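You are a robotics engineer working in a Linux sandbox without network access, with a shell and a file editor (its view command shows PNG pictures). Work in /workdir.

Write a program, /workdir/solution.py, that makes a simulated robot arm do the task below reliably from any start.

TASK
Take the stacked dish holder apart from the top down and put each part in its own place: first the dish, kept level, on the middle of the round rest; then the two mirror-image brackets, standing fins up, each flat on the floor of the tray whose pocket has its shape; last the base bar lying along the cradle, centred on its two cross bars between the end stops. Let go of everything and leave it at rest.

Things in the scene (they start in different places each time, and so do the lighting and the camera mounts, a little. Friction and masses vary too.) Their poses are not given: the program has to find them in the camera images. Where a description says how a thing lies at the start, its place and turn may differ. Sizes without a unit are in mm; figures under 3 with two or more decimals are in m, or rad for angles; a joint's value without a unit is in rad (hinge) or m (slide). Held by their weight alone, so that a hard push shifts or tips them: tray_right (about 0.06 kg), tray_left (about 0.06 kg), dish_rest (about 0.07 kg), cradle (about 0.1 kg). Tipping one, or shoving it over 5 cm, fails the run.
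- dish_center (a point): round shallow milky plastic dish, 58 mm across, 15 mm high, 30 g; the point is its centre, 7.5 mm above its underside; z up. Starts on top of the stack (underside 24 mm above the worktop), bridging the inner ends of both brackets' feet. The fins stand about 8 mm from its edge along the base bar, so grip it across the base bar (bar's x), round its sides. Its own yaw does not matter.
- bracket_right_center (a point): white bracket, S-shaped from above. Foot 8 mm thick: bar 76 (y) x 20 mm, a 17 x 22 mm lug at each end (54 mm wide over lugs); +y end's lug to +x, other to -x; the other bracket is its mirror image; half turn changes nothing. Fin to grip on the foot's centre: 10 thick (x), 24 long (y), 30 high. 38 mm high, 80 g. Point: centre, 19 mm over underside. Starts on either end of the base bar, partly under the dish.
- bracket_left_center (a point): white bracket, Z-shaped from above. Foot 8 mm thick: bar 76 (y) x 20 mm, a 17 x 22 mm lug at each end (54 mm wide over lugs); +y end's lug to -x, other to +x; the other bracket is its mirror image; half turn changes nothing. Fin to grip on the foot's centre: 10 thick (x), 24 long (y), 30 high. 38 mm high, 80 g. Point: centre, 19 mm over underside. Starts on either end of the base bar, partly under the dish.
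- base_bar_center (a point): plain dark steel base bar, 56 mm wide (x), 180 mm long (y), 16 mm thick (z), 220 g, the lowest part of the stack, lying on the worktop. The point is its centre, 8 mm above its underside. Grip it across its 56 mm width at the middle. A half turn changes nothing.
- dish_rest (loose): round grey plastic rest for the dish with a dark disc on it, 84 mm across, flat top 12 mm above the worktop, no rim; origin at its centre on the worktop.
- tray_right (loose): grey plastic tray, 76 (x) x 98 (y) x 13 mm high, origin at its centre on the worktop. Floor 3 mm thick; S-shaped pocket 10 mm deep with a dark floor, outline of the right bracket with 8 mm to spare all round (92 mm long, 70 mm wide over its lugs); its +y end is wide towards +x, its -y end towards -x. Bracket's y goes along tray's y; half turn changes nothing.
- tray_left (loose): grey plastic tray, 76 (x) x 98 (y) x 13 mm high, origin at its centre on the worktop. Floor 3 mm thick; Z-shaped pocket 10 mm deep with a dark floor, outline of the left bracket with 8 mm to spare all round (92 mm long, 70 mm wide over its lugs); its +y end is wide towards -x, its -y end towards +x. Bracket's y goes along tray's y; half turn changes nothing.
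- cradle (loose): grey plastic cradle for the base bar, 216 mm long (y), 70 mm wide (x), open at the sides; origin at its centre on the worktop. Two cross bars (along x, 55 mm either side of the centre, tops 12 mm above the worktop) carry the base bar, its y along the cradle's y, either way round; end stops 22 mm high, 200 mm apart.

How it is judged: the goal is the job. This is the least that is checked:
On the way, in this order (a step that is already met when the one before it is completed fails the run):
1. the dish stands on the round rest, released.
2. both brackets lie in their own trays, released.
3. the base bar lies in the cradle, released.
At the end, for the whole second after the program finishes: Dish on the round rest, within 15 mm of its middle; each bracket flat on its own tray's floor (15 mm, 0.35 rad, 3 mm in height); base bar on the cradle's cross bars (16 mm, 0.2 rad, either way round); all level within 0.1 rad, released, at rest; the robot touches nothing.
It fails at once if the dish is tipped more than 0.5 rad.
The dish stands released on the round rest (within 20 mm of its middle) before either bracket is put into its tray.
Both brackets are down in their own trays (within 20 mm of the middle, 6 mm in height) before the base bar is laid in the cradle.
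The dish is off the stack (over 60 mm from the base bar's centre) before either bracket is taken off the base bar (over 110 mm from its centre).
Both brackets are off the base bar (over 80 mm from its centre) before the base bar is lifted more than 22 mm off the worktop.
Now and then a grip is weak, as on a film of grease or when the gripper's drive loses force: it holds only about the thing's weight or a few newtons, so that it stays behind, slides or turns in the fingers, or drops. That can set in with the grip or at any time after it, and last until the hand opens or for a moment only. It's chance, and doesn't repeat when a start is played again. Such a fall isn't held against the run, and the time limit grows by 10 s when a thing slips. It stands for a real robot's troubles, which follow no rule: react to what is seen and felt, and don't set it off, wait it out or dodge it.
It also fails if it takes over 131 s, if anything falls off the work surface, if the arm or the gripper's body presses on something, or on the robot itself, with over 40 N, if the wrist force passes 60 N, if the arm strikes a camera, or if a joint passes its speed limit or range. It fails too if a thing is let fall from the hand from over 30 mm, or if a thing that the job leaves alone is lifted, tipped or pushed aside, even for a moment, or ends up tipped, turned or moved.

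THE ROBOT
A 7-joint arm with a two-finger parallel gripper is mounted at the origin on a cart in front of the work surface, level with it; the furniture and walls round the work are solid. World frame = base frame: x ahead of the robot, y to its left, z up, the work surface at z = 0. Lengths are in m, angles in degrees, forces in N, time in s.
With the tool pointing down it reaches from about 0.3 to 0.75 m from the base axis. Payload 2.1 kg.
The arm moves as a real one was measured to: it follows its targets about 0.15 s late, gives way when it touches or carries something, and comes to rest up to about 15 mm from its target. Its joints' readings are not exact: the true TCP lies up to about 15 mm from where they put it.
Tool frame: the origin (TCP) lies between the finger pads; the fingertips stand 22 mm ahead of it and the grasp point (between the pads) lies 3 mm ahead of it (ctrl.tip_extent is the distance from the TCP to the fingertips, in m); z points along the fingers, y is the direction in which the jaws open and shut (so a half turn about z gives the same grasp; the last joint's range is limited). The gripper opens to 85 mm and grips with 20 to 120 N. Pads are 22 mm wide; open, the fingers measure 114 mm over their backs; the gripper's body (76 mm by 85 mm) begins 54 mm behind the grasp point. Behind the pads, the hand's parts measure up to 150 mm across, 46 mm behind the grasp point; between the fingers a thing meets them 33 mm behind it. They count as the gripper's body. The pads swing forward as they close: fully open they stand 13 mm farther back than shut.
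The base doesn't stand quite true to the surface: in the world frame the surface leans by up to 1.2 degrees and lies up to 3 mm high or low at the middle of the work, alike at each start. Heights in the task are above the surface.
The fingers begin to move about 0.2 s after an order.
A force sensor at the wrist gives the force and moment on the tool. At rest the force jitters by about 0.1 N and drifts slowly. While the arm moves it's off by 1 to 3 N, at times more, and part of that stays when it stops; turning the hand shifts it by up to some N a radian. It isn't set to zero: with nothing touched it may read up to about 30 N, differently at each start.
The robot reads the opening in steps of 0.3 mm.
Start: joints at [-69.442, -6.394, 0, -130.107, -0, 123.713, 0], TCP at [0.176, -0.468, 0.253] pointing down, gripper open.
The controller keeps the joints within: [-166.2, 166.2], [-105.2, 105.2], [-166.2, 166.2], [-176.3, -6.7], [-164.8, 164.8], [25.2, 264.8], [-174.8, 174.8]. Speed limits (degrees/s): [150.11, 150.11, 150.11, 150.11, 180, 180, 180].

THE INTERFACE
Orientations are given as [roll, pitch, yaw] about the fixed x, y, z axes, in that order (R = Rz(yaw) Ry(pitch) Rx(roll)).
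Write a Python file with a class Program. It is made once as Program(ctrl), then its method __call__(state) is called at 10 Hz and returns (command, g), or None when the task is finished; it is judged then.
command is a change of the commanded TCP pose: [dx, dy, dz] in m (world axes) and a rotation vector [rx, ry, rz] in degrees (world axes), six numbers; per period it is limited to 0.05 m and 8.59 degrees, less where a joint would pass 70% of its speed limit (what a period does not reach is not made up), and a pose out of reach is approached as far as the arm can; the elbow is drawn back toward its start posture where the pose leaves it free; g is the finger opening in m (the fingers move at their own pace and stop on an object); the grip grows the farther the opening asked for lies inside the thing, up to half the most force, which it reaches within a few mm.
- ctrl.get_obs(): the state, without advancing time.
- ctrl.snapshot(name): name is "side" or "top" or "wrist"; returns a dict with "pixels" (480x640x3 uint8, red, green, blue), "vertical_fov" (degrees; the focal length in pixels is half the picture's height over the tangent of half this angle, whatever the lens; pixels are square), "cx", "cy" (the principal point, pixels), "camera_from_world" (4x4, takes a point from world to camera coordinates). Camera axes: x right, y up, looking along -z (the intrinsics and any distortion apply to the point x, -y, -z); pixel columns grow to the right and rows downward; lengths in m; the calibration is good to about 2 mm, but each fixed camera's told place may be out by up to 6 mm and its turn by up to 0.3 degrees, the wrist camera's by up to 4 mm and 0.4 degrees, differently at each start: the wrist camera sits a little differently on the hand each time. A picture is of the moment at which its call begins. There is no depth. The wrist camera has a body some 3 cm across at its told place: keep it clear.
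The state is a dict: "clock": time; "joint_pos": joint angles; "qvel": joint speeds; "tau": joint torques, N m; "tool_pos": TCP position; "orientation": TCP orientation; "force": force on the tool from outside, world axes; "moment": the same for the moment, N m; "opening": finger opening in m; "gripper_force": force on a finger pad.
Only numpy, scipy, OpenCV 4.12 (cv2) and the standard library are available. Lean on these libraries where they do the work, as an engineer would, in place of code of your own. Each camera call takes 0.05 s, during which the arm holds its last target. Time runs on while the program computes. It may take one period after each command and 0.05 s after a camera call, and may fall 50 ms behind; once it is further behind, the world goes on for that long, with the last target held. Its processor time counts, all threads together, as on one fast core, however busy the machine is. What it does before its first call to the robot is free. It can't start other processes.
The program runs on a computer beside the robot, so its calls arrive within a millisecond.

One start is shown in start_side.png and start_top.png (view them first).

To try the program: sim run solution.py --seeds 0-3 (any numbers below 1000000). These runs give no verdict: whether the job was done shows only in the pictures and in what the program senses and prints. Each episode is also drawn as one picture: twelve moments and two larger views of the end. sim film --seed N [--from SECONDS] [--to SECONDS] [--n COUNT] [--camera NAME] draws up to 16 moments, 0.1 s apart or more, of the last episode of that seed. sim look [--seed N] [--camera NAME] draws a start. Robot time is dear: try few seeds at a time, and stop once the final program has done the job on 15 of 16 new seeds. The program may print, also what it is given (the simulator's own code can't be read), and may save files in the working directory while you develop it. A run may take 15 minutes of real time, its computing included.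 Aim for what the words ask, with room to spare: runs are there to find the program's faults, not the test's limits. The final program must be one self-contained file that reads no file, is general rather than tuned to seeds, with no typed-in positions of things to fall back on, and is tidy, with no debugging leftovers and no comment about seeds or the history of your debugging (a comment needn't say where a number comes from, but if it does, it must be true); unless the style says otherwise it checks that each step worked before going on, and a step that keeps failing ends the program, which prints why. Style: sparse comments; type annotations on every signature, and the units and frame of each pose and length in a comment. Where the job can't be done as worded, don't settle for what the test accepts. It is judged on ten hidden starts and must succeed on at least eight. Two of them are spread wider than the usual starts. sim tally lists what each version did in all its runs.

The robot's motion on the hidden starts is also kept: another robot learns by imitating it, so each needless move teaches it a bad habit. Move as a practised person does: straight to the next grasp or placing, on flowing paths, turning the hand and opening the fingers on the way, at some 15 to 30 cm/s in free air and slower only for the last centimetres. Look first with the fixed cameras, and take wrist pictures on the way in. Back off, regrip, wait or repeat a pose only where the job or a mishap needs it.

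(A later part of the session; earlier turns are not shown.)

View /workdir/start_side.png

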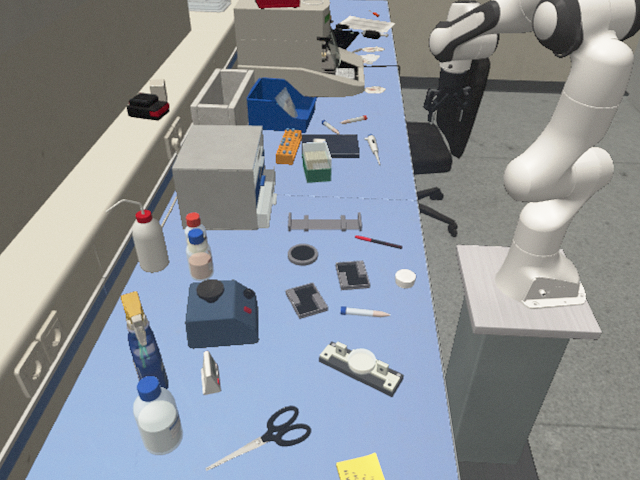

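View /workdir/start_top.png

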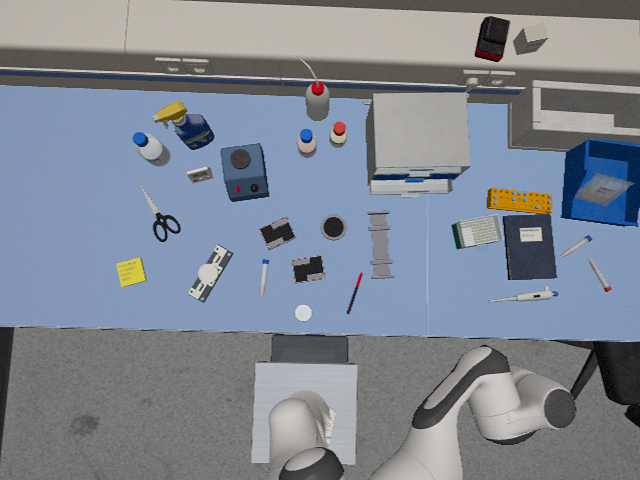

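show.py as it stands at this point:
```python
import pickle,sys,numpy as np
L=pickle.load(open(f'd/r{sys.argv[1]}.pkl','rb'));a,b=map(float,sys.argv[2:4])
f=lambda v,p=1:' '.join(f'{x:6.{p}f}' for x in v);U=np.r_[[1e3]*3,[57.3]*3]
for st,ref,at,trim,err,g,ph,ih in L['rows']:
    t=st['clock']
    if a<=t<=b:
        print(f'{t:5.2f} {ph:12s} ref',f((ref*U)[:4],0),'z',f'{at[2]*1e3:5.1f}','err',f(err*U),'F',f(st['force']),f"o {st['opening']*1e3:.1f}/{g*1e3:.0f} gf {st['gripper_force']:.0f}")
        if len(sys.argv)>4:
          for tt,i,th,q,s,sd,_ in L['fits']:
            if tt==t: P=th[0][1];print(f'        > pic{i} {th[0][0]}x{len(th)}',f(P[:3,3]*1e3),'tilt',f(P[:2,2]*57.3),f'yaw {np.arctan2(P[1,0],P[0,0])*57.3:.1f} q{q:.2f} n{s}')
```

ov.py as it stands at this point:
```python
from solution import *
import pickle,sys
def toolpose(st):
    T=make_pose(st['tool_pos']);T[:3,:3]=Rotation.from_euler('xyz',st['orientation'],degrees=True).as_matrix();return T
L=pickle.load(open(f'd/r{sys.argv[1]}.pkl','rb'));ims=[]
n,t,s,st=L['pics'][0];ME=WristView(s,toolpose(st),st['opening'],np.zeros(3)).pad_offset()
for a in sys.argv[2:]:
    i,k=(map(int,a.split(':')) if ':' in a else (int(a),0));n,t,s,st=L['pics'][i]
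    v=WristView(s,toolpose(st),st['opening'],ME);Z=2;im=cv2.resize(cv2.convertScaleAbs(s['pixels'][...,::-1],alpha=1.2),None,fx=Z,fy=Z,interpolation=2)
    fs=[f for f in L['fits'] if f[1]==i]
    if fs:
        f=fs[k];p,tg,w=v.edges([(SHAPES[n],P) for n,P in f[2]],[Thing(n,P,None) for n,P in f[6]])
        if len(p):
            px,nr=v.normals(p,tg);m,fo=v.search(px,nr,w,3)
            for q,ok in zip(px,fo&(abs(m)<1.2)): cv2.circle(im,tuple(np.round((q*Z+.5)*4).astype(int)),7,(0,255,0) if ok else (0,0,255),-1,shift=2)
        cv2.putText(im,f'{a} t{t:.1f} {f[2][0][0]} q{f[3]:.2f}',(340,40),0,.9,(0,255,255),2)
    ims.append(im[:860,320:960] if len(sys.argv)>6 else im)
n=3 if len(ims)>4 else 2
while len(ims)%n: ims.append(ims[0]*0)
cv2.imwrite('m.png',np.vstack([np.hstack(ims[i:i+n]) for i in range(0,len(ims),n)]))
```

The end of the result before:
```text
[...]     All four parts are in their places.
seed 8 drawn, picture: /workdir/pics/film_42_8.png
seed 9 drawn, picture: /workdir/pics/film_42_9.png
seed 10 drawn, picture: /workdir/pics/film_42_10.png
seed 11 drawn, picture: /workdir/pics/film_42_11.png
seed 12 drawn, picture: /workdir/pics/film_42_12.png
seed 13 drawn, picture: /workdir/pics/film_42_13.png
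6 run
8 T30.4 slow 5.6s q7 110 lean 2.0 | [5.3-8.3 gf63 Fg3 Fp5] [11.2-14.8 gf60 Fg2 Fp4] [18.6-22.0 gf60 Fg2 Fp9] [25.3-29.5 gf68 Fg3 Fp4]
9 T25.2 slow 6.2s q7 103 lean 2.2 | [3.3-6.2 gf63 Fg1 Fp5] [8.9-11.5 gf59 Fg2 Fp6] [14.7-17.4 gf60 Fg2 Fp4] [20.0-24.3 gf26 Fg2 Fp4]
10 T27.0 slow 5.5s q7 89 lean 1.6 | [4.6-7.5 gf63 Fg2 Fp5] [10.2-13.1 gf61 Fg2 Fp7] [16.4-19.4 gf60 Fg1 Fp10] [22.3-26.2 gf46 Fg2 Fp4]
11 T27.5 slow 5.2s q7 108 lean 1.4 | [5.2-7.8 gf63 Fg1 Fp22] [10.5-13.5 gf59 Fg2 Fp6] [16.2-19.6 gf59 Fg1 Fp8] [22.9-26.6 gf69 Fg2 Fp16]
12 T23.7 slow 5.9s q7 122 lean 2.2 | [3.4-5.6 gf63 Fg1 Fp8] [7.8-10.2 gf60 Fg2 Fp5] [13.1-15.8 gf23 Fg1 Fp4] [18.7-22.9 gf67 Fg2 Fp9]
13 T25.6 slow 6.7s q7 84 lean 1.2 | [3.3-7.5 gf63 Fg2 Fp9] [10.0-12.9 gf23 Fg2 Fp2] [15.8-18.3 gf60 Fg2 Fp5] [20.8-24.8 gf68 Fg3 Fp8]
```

```bash
cd /workdir; python3 show.py 13 3 8.2 f | cut -c1-150; python3 show.py 11 6.6 8 f | cut -c1-150;  python3 show.py 11 25.4 26.8 f | cut -c1-150; python3 show.py 13 9.8 13 | cut -c1-20,95-150 | awk 'NR%3==0';  python3 show.py 9 19.8 24.4 | cut -c1-20,95-150| awk 'NR%3==0'; python3 ov.py 13 14:0 15:0 16:-1 17:-1
```

View /workdir/m.png

```text
 3.02 pick         ref    497   -289     50    -29 z  53.8 err   -1.0    0.0   -2.6   -0.2    0.0   -0.1 F   -1.2   10.8    3.2 o 75.9/50 gf 0
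 3.12 pick         ref    497   -289     50    -29 z  52.9 err   -0.4   -1.0   -2.7   -0.3    0.0   -0.1 F   -1.4   10.9    3.6 o 75.9/50 gf 0
 3.22 pick         ref    497   -289     50    -29 z  52.1 err    0.5   -0.3   -1.9   -0.1    0.1   -0.2 F   -0.9   10.4    3.7 o 63.1/50 gf 0
 3.32 place/carry  ref    497   -289     56    -29 z  53.6 err   -0.4    0.7   -3.4    0.1    0.2    0.0 F   -0.7   10.3    4.4 o 56.3/50 gf 63
 3.42 place/carry  ref    497   -289     68    -29 z  52.6 err    0.1    0.5   -2.5    0.3    0.2   -0.1 F   -1.5   10.5    4.5 o 56.3/50 gf 63
 3.52 place/carry  ref    497   -289     81    -29 z  53.2 err   -0.3    0.3   -1.5    0.3    0.2   -0.0 F   -1.3   11.0    2.1 o 56.3/50 gf 63
 3.62 place/carry  ref    497   -281     90    -29 z  57.6 err   -1.0    0.2    1.6    0.3    0.1    0.1 F   -1.0   11.0    1.6 o 56.3/50 gf 63
 3.72 place/carry  ref    497   -265     95    -29 z  67.5 err   -1.3    0.4    3.9    0.2   -0.1    0.2 F   -1.9   10.9    1.7 o 56.3/50 gf 63
 3.82 place/carry  ref    502   -227     96    -29 z  79.9 err   -1.8    0.0    3.7    0.2   -0.0    0.2 F   -1.7    9.7    3.8 o 56.3/50 gf 63
        > pic7 dishx1  499.5 -287.2   56.2 tilt    0.0    0.2 yaw -118.8 q0.87 n26
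 3.97 place/carry  ref    510   -199     96    -29 z  93.8 err   -2.1    1.4    0.2   -0.2   -0.1    0.2 F   -1.4    9.2    3.8 o 56.3/50 gf 63
 4.07 place/carry  ref    524   -173     96    -29 z  96.7 err   -0.3    3.4   -1.3   -0.1    0.0   -0.1 F   -2.5    7.5    2.5 o 56.3/50 gf 63
 4.17 place/carry  ref    543   -152     96    -29 z  96.6 err   -0.5   -2.1   -1.0   -0.2    0.0   -0.2 F   -0.6   11.8    1.8 o 56.3/50 gf 63
 4.27 place/carry  ref    567   -137     96    -29 z  96.1 err    0.4   -4.2   -0.5   -0.1    0.0   -0.2 F   -1.5   10.3    2.0 o 56.3/50 gf 63
 4.37 place/carry  ref    611   -124     96    -29 z  96.6 err    2.5   -2.4   -1.0   -0.0   -0.0    0.1 F   -3.4   11.5    2.6 o 56.3/50 gf 63
        > pic8 dishx1  527.5 -165.9   73.1 tilt    0.1    0.3 yaw -118.5 q0.93 n28
        > pic8 restx1  679.2 -124.8    5.6 tilt    0.2    0.4 yaw -0.0 q0.00 n0
 4.52 place/carry  ref    649   -122     88    -29 z  96.6 err    4.3    2.6   -1.0   -0.0   -0.3    0.3 F   -1.7   11.0    2.8 o 56.3/50 gf 63
        > pic9 dishx1  557.4 -143.7   73.4 tilt   -0.1    0.0 yaw -118.6 q1.00 n29
        > pic9 restx1  679.2 -124.8    5.6 tilt    0.2    0.4 yaw -0.0 q0.00 n0
 4.67 place/carry  ref    673   -124     72    -29 z  96.4 err    7.4    4.3   -0.8   -0.0   -0.5    0.3 F   -1.0   11.4    2.5 o 56.3/50 gf 63
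        > pic10 dishx1  597.2 -130.7   73.3 tilt   -0.2   -0.1 yaw -118.6 q1.00 n29
        > pic10 restx1  679.2 -124.8    5.6 tilt    0.2    0.4 yaw -0.0 q0.00 n0
 4.82 place/carry  ref    678   -124     61    -29 z  92.1 err    2.6   -1.8   -2.7   -0.2   -0.6    0.3 F   -0.3   11.0    4.4 o 56.3/50 gf 63
        > pic11 dishx1  640.9 -120.8   69.1 tilt   -0.2   -0.2 yaw -118.5 q1.00 n29
        > pic11 restx1  679.2 -124.8    5.6 tilt    0.2    0.4 yaw -0.0 q0.00 n0
 4.97 place/carry  ref    678   -124     61    -29 z  75.3 err   -0.1   -3.0   -0.8   -0.2   -0.6    0.1 F    0.1   10.8    3.1 o 56.3/50 gf 63
        > pic12 dishx1  670.2 -120.6   52.4 tilt    0.0   -0.2 yaw -118.5 q1.00 n29
        > pic12 restx1  679.2 -124.8    5.6 tilt    0.2    0.4 yaw -0.0 q0.00 n0
 5.12 place/carry  ref    678   -124     60    -29 z  56.8 err   -0.1   -0.1    5.7   -0.1   -0.4   -0.3 F   -0.5   10.3    1.1 o 56.3/50 gf 63
 5.22 place/carry  ref    678   -124     60    -29 z  54.0 err    0.9    0.7    6.6   -0.0   -0.3   -0.5 F   -0.8   10.4    2.6 o 56.3/50 gf 63
 5.32 place/carry  ref    679   -124     60    -29 z  56.7 err    0.0    0.7    3.8   -0.1   -0.2   -0.3 F   -0.8   10.5    3.1 o 56.3/50 gf 63
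 5.42 place/carry  ref    682   -127     49    -29 z  60.3 err   -0.2    0.4    0.2   -0.2   -0.1   -0.1 F   -1.1   10.5    2.7 o 56.3/50 gf 63
        > pic13 dishx1  679.3 -125.1   37.4 tilt    0.3    0.3 yaw -118.5 q1.00 n29
        > pic13 restx1  685.3 -128.9    2.7 tilt    0.1    0.4 yaw 0.1 q1.00 n49
 5.57 place/carry  ref    684   -128     42    -29 z  62.1 err    1.1    0.5   -1.7   -0.3    0.3   -0.2 F   -1.4   10.8    3.6 o 56.3/50 gf 63
        > pic14 dishx1  677.9 -125.3   39.3 tilt    0.3    0.7 yaw -118.4 q1.00 n29
        > pic14 restx1  685.4 -128.9    2.7 tilt    0.1    0.4 yaw 0.2 q1.00 n45
 5.72 place/carry  ref    684   -128     40    -29 z  55.0 err    3.5    0.2   -3.8   -0.2    0.4   -0.1 F   -0.9   10.5    3.0 o 56.3/50 gf 63
 5.82 place/carry  ref    684   -128     61    -29 z  48.1 err    1.3    0.8   -2.4    0.1    0.4    0.3 F   -1.3   11.7    9.7 o 56.3/50 gf 64
        > pic15 dishx1  682.4 -128.6   25.3 tilt   -0.2    0.8 yaw -118.6 q1.00 n29
        > pic15 restx1  685.0 -128.3    3.0 tilt    0.1    0.4 yaw 0.3 q0.96 n54
 5.97 place/carry  ref    684   -128     55    -28 z  48.0 err   -1.7    1.0   -7.9    0.3    0.4    0.8 F   -1.5   11.4    5.8 o 56.3/50 gf 64
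 6.07 place/carry  ref    684   -128     47    -28 z  49.9 err   -1.0    0.2    0.2    0.4    0.2    0.6 F   -0.6   10.7    2.5 o 56.3/50 gf 64
 6.17 place/carry  ref    684   -128     42    -28 z  52.0 err    0.3   -0.2    7.1    0.4   -0.1    0.2 F   -0.7   11.1    3.9 o 56.3/50 gf 64
 6.27 place/carry  ref    684   -128     39    -28 z  49.2 err    1.6    0.5    3.7    0.3   -0.1   -0.1 F   -3.6   12.2   11.7 o 56.3/50 gf 64
 6.37 place/carry  ref    684   -128     39    -28 z  48.9 err    0.9    1.0   -2.7    0.3    0.2   -0.0 F   -1.0   10.0    5.7 o 56.3/50 gf 64
 6.47 place/carry  ref    684   -128     37    -28 z  48.6 err    0.7    1.5   -6.9    0.3    0.4    0.0 F   -2.3   10.5    8.2 o 56.3/50 gf 64
 6.57 place/carry  ref    684   -128     61    -28 z  48.3 err   -0.1    1.5   -8.9    0.3    0.5    0.2 F   -2.6   10.8   10.3 o 56.3/50 gf 64
        > pic16 dishx1  685.1 -129.9   25.5 tilt   -0.1    0.9 yaw -118.7 q1.00 n29
        > pic16 restx1  684.8 -128.4    3.1 tilt    0.1    0.4 yaw 0.4 q0.98 n58
 6.72 place/carry  ref    684   -128     55    -28 z  48.1 err   -0.4    1.6  -10.6    0.5    0.5    0.2 F   -3.3   10.4   10.9 o 56.3/50 gf 64
 6.82 place/carry  ref    684   -128     48    -28 z  49.9 err   -0.1    0.7   -1.0    0.3    0.2    0.2 F   -0.4   10.5    2.6 o 56.3/50 gf 64
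 6.92 place/carry  ref    684   -128     42    -28 z  51.3 err    0.7   -0.6    7.9    0.2   -0.2   -0.0 F   -1.9   10.7    3.1 o 56.3/50 gf 64
 7.02 place/carry  ref    684   -128     39    -28 z  49.5 err    0.5   -0.8    3.5    0.1   -0.3   -0.0 F   -0.8   10.4    4.8 o 56.3/50 gf 64
 7.12 place/carry  ref    684   -128     39    -28 z  49.1 err    0.3   -0.0   -2.9    0.1   -0.0   -0.0 F   -1.9   10.8    6.1 o 56.3/50 gf 64
 7.22 place        ref    684   -128     48    -28 z  48.6 err    0.0    0.9   -7.0   -0.0    0.3    0.1 F   -2.6   11.1    9.0 o 56.3/70 gf 64
        > pic17 dishx1  684.8 -129.3   25.9 tilt    0.1    0.7 yaw -118.3 q1.00 n29
        > pic17 restx1  684.9 -128.4    3.2 tilt    0.1    0.4 yaw 0.4 q0.98 n56
 7.37 place        ref    684   -128     48    -28 z  48.2 err   -0.9    1.2   -9.3   -0.0    0.5    0.2 F   -2.0   10.9   10.0 o 56.3/70 gf 64
 7.47 place        ref    684   -128     48    -28 z  48.5 err   -0.9    1.0   -5.3    0.0    0.4    0.3 F   -0.5   10.4    5.8 o 56.3/70 gf 64
 7.57 pick         ref    684   -128     54    -28 z  48.5 err   -0.8    0.7   -0.9    0.1    0.3    0.2 F    0.1   10.7    7.6 o 68.8/70 gf 0
 7.67 pick         ref    684   -128     66    -28 z  48.6 err   -0.9    0.8   -1.0    0.2    0.4    0.2 F   -0.2   10.4    6.0 o 69.8/70 gf 0
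 7.77 pick         ref    675   -128     83    -28 z  49.4 err   -0.4    0.0   -0.3    0.2    0.1    0.1 F   -0.6   10.5    2.7 o 69.8/70 gf 0
 7.87 pick         ref    658   -128    100    -28 z  54.7 err    0.6   -0.6    1.9    0.1   -0.1   -0.1 F   -1.0   11.5    1.9 o 69.8/70 gf 0
 7.97 pick         ref    634   -130    112    -29 z  67.7 err    0.4   -0.4    2.2   -0.0   -0.2   -0.1 F   -0.1    9.8    1.9 o 69.8/34 gf 0
 8.07 pick         ref    589   -142    124    -29 z  86.1 err   -2.6   -0.0    0.8   -0.1   -0.0    0.3 F    0.1   10.4    3.3 o 69.8/34 gf 0
        > pic18 restx1  685.2 -129.4    2.7 tilt    0.1    0.4 yaw 0.5 q1.00 n80
        > pic18 dishx1  685.5 -130.1   17.6 tilt    1.5    1.1 yaw -118.3 q0.96 n47
 6.64 place/carry  ref    496     -1     87     47 z  88.2 err    1.0    1.1   -1.1    0.0   -0.0    0.0 F   -3.8    4.3   -2.6 o 57.3/50 gf 63
        > pic8 dishx1  497.6   89.8   69.0 tilt   -0.1    0.3 yaw -43.3 q1.00 n28
        > pic8 restx1  501.4  -66.0   -3.5 tilt    0.2    0.6 yaw -0.0 q0.34 n35
        > pic8 restx1  501.5  -66.1   -4.0 tilt    0.2    0.6 yaw -0.0 q0.35 n36
 6.79 place/carry  ref    498    -34     80     47 z  88.1 err    0.9   -1.6   -1.0    0.1   -0.0    0.1 F   -2.7    2.5   -4.1 o 57.3/50 gf 63
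        > pic9 dishx1  494.3   50.3   69.0 tilt   -0.1    0.4 yaw -43.4 q1.00 n28
        > pic9 restx1  499.6  -61.7   -0.3 tilt    0.2    0.6 yaw 0.1 q0.62 n75
        > pic9 restx1  499.6  -61.7   -0.3 tilt    0.2    0.6 yaw 0.1 q0.64 n77
 6.94 place/carry  ref    500    -54     64     47 z  88.1 err    1.3   -3.2   -1.0    0.0   -0.0    0.0 F   -1.4    1.9   -2.1 o 57.3/50 gf 63
        > pic10 dishx1  493.9    9.1   69.0 tilt    0.0    0.4 yaw -43.3 q1.00 n28
        > pic10 restx1  499.3  -61.5   -5.4 tilt    0.2    0.6 yaw 0.0 q0.36 n43
        > pic10 restx1  499.4  -61.5   -5.5 tilt    0.2    0.6 yaw 0.0 q0.38 n46
 7.09 place/carry  ref    498    -59     50     47 z  83.7 err    3.5    3.2   -2.3    0.1    0.1    0.2 F   -4.0    1.0   -2.0 o 57.3/50 gf 63
        > pic11 dishx1  493.8  -31.8   64.6 tilt    0.0    0.6 yaw -43.3 q1.00 n28
        > pic11 restx1  496.0  -59.0    1.8 tilt    0.2    0.6 yaw 0.0 q0.89 n72
 7.24 place/carry  ref    497    -58     40     47 z  69.6 err    2.8    2.1   -2.7   -0.0    0.1    0.1 F   -2.6    2.2   -2.8 o 57.3/50 gf 63
        > pic12 dishx1  496.8  -52.9   50.5 tilt    0.1    0.7 yaw -43.3 q1.00 n28
        > pic12 restx1  495.6  -58.4    1.6 tilt    0.2    0.6 yaw 0.1 q0.97 n65
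 7.39 place/carry  ref    496    -58     34     47 z  51.2 err   -0.8   -0.2    0.9   -0.1    0.1   -0.1 F   -3.0    3.0   -4.4 o 57.3/50 gf 63
        > pic13 dishx1  499.1  -58.2   32.2 tilt    0.3    0.7 yaw -43.2 q1.00 n28
        > pic13 restx1  495.1  -57.5    1.9 tilt    0.2    0.6 yaw 0.1 q1.00 n59
 7.54 place/carry  ref    496    -58     33     47 z  38.0 err   -1.3   -0.9    3.4   -0.1    0.0   -0.2 F   -3.6    2.9   -3.8 o 57.3/50 gf 63
 7.64 place        ref    496    -58     33     47 z  33.9 err   -1.8   -0.6    3.1   -0.1    0.0   -0.1 F   -8.4    3.6   18.1 o 57.3/70 gf 69
 7.74 place        ref    496    -58     33     47 z  34.2 err   -2.8   -0.1   -0.3   -0.0    0.0    0.0 F   -3.1    3.1   -0.4 o 57.3/70 gf 63
 7.84 place        ref    496    -58     33     47 z  34.2 err   -2.8   -0.1   -1.5   -0.0    0.0    0.0 F   -3.3    3.3   -0.7 o 57.3/70 gf 63
 7.94 pick         ref    496    -58     39     47 z  33.9 err   -2.4   -0.2   -1.0   -0.0    0.0   -0.0 F   -3.5    3.3   -2.7 o 69.5/70 gf 0
25.54 place/carry  ref    468   -320     83    -11 z  87.4 err   -0.8   -2.8    1.2   -0.3    0.3   -0.1 F   -5.1    2.5   -4.4 o 54.2/48 gf 69
        > pic50 barx1  476.4 -227.9   67.0 tilt    0.2    0.8 yaw -93.9 q0.93 n57
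        > pic50 cradlex1  460.5 -355.7   -1.9 tilt    0.2    0.6 yaw 78.1 q0.73 n106
25.69 place/carry  ref    462   -346     64    -12 z  87.6 err   -1.2   -4.1    1.1   -0.3    0.3   -0.1 F   -3.3    4.0   -4.9 o 54.2/48 gf 69
        > pic51 barx1  474.5 -268.5   67.1 tilt    0.3    0.9 yaw -97.9 q0.92 n56
        > pic51 cradlex1  457.4 -356.7   -8.4 tilt    0.2    0.6 yaw 78.1 q0.65 n82
        > pic51 cradlex1  456.7 -357.7  -11.2 tilt    0.3    0.6 yaw 78.0 q0.70 n91
25.84 place/carry  ref    459   -354     47    -12 z  84.9 err   -0.7    0.7   -0.8    0.2    0.3   -0.0 F   -4.4    1.6   -4.0 o 54.2/48 gf 69
        > pic52 barx1  467.6 -314.3   64.7 tilt    0.2    0.9 yaw -100.4 q0.90 n55
        > pic52 cradlex1  455.6 -353.2  -11.6 tilt    0.3    0.6 yaw 78.2 q0.77 n54
25.99 place/carry  ref    458   -353     35    -12 z  69.9 err    1.6    3.4   -2.4    0.2   -0.1   -0.1 F   -4.8   -0.3   -4.6 o 54.2/48 gf 69
        > pic53 barx1  459.5 -345.4   49.6 tilt    0.3    0.5 yaw -101.7 q1.00 n61
        > pic53 cradlex1  454.8 -351.5  -11.3 tilt    0.3    0.6 yaw 78.1 q0.71 n22
        > pic53 cradlex1  455.6 -353.2  -11.6 tilt    0.3    0.6 yaw 78.2 q0.00 n0
26.14 place/carry  ref    458   -353     27    -12 z  47.8 err    0.6    2.2    2.2    0.1   -0.3   -0.2 F   -3.4    1.6   -5.3 o 54.2/48 gf 69
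        > pic54 barx1  457.0 -354.5   27.4 tilt    0.5    0.3 yaw -102.1 q0.98 n60
        > pic54 cradlex1  454.5 -350.1  -11.1 tilt    0.3    0.6 yaw 78.0 q0.69 n20
        > pic54 cradlex1  455.6 -353.2  -11.6 tilt    0.3    0.6 yaw 78.2 q0.00 n0
26.29 place/carry  ref    460   -350     34    -12 z  39.8 err   -3.5    0.9   -3.1    0.0   -0.1    0.3 F   -3.1    1.5   -3.3 o 54.2/48 gf 69
        > pic55 barx1  459.9 -354.2   19.3 tilt   -0.0    0.5 yaw -101.9 q0.97 n59
        > pic55 cradlex1  454.2 -348.6  -10.4 tilt    0.3    0.6 yaw 78.0 q0.63 n22
        > pic55 cradlex1  459.5 -347.5    6.9 tilt    0.3    0.6 yaw 78.2 q1.00 n38
26.44 place        ref    460   -350     38    -12 z  39.4 err   -4.4    0.9  -11.1    0.0   -0.1    0.4 F   -5.6    4.1   10.1 o 54.2/68 gf 71
26.54 place        ref    460   -350     38    -12 z  39.5 err   -3.3    2.1   -9.1    0.0   -0.1    0.4 F   -3.1    0.9    1.2 o 54.2/68 gf 70
26.64 place        ref    460   -350     38    -12 z  39.5 err   -1.9    2.2   -4.5   -0.2   -0.1    0.2 F   -3.6    1.7    0.4 o 54.2/68 gf 69
26.74 withdraw     ref    460   -350     44    -12 z  38.5 err   -1.9   -0.2   -0.1   -0.4   -0.2    0.1 F   -3.0    2.8   -2.7 o 67.1/68 gf 0
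10.07 place/carry  r0.0   -0.1 F   -1.1   10.7    1.9 o 8.5/2 gf 60
10.37 place/carry  r0.0    0.1 F   -1.0    9.1    2.5 o 9.5/2 gf 23
10.72 place/carry  r0.2   -0.0 F   -0.4   10.8    2.8 o 9.5/2 gf 23
11.02 place/carry  r0.0   -0.1 F   -1.6   11.5    1.5 o 9.5/2 gf 23
11.32 place/carry  r0.0   -0.0 F   -0.8   11.1    3.1 o 9.5/2 gf 23
11.77 place/carry  r0.0   -0.0 F   -1.2   14.6    3.4 o 9.5/2 gf 23
12.22 place/carry  r0.1   -0.2 F   -0.9   11.7    2.3 o 9.5/2 gf 23
12.52 place/carry  r0.2   -0.2 F   -0.9   11.3    2.2 o 9.5/2 gf 23
12.82 place        r0.3   -0.2 F   -1.7   11.4    4.9 o 9.5/22 gf 23
20.01 place/carry  r0.1    0.2 F   -2.6   -2.4   -4.0 o 54.2/48 gf 68
20.31 place/carry  r0.1   -0.1 F   -3.2   -2.3   -7.0 o 55.3/48 gf 28
20.66 place/carry  r0.1   -0.0 F   -2.1   -3.3   -3.9 o 55.3/48 gf 26
20.96 place/carry  r0.2   -0.3 F   -2.6   -3.7   -5.7 o 55.3/48 gf 26
21.26 place/carry  r0.0   -0.1 F   -1.7   -2.3   -6.2 o 55.3/48 gf 26
21.56 place/carry  r0.1   -0.0 F   -3.7   -3.0   -6.0 o 55.3/48 gf 26
21.86 place/carry  r0.2    0.0 F   -2.5   -1.8   -4.5 o 55.3/48 gf 26
22.16 place/carry  r0.4    0.2 F   -2.6   -1.5   -4.7 o 55.3/48 gf 26
22.46 place/carry  r0.2    0.5 F   -2.8   -2.3   -4.9 o 55.3/48 gf 26
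22.76 place/carry  r0.5    0.1 F   -2.5   -2.1   -5.0 o 55.3/48 gf 26
23.21 place/carry  r0.5    0.2 F   -5.1    0.6   -5.1 o 55.3/48 gf 26
23.61 place/carry  r0.0   -0.5 F   -3.1   -1.1   -6.5 o 55.3/48 gf 26
23.91 place/carry  r0.3    0.2 F   -3.3   -0.4   -5.5 o 55.3/48 gf 26
24.21 place        r0.2    0.1 F   -3.2   -0.2   -1.0 o 55.3/68 gf 26
```

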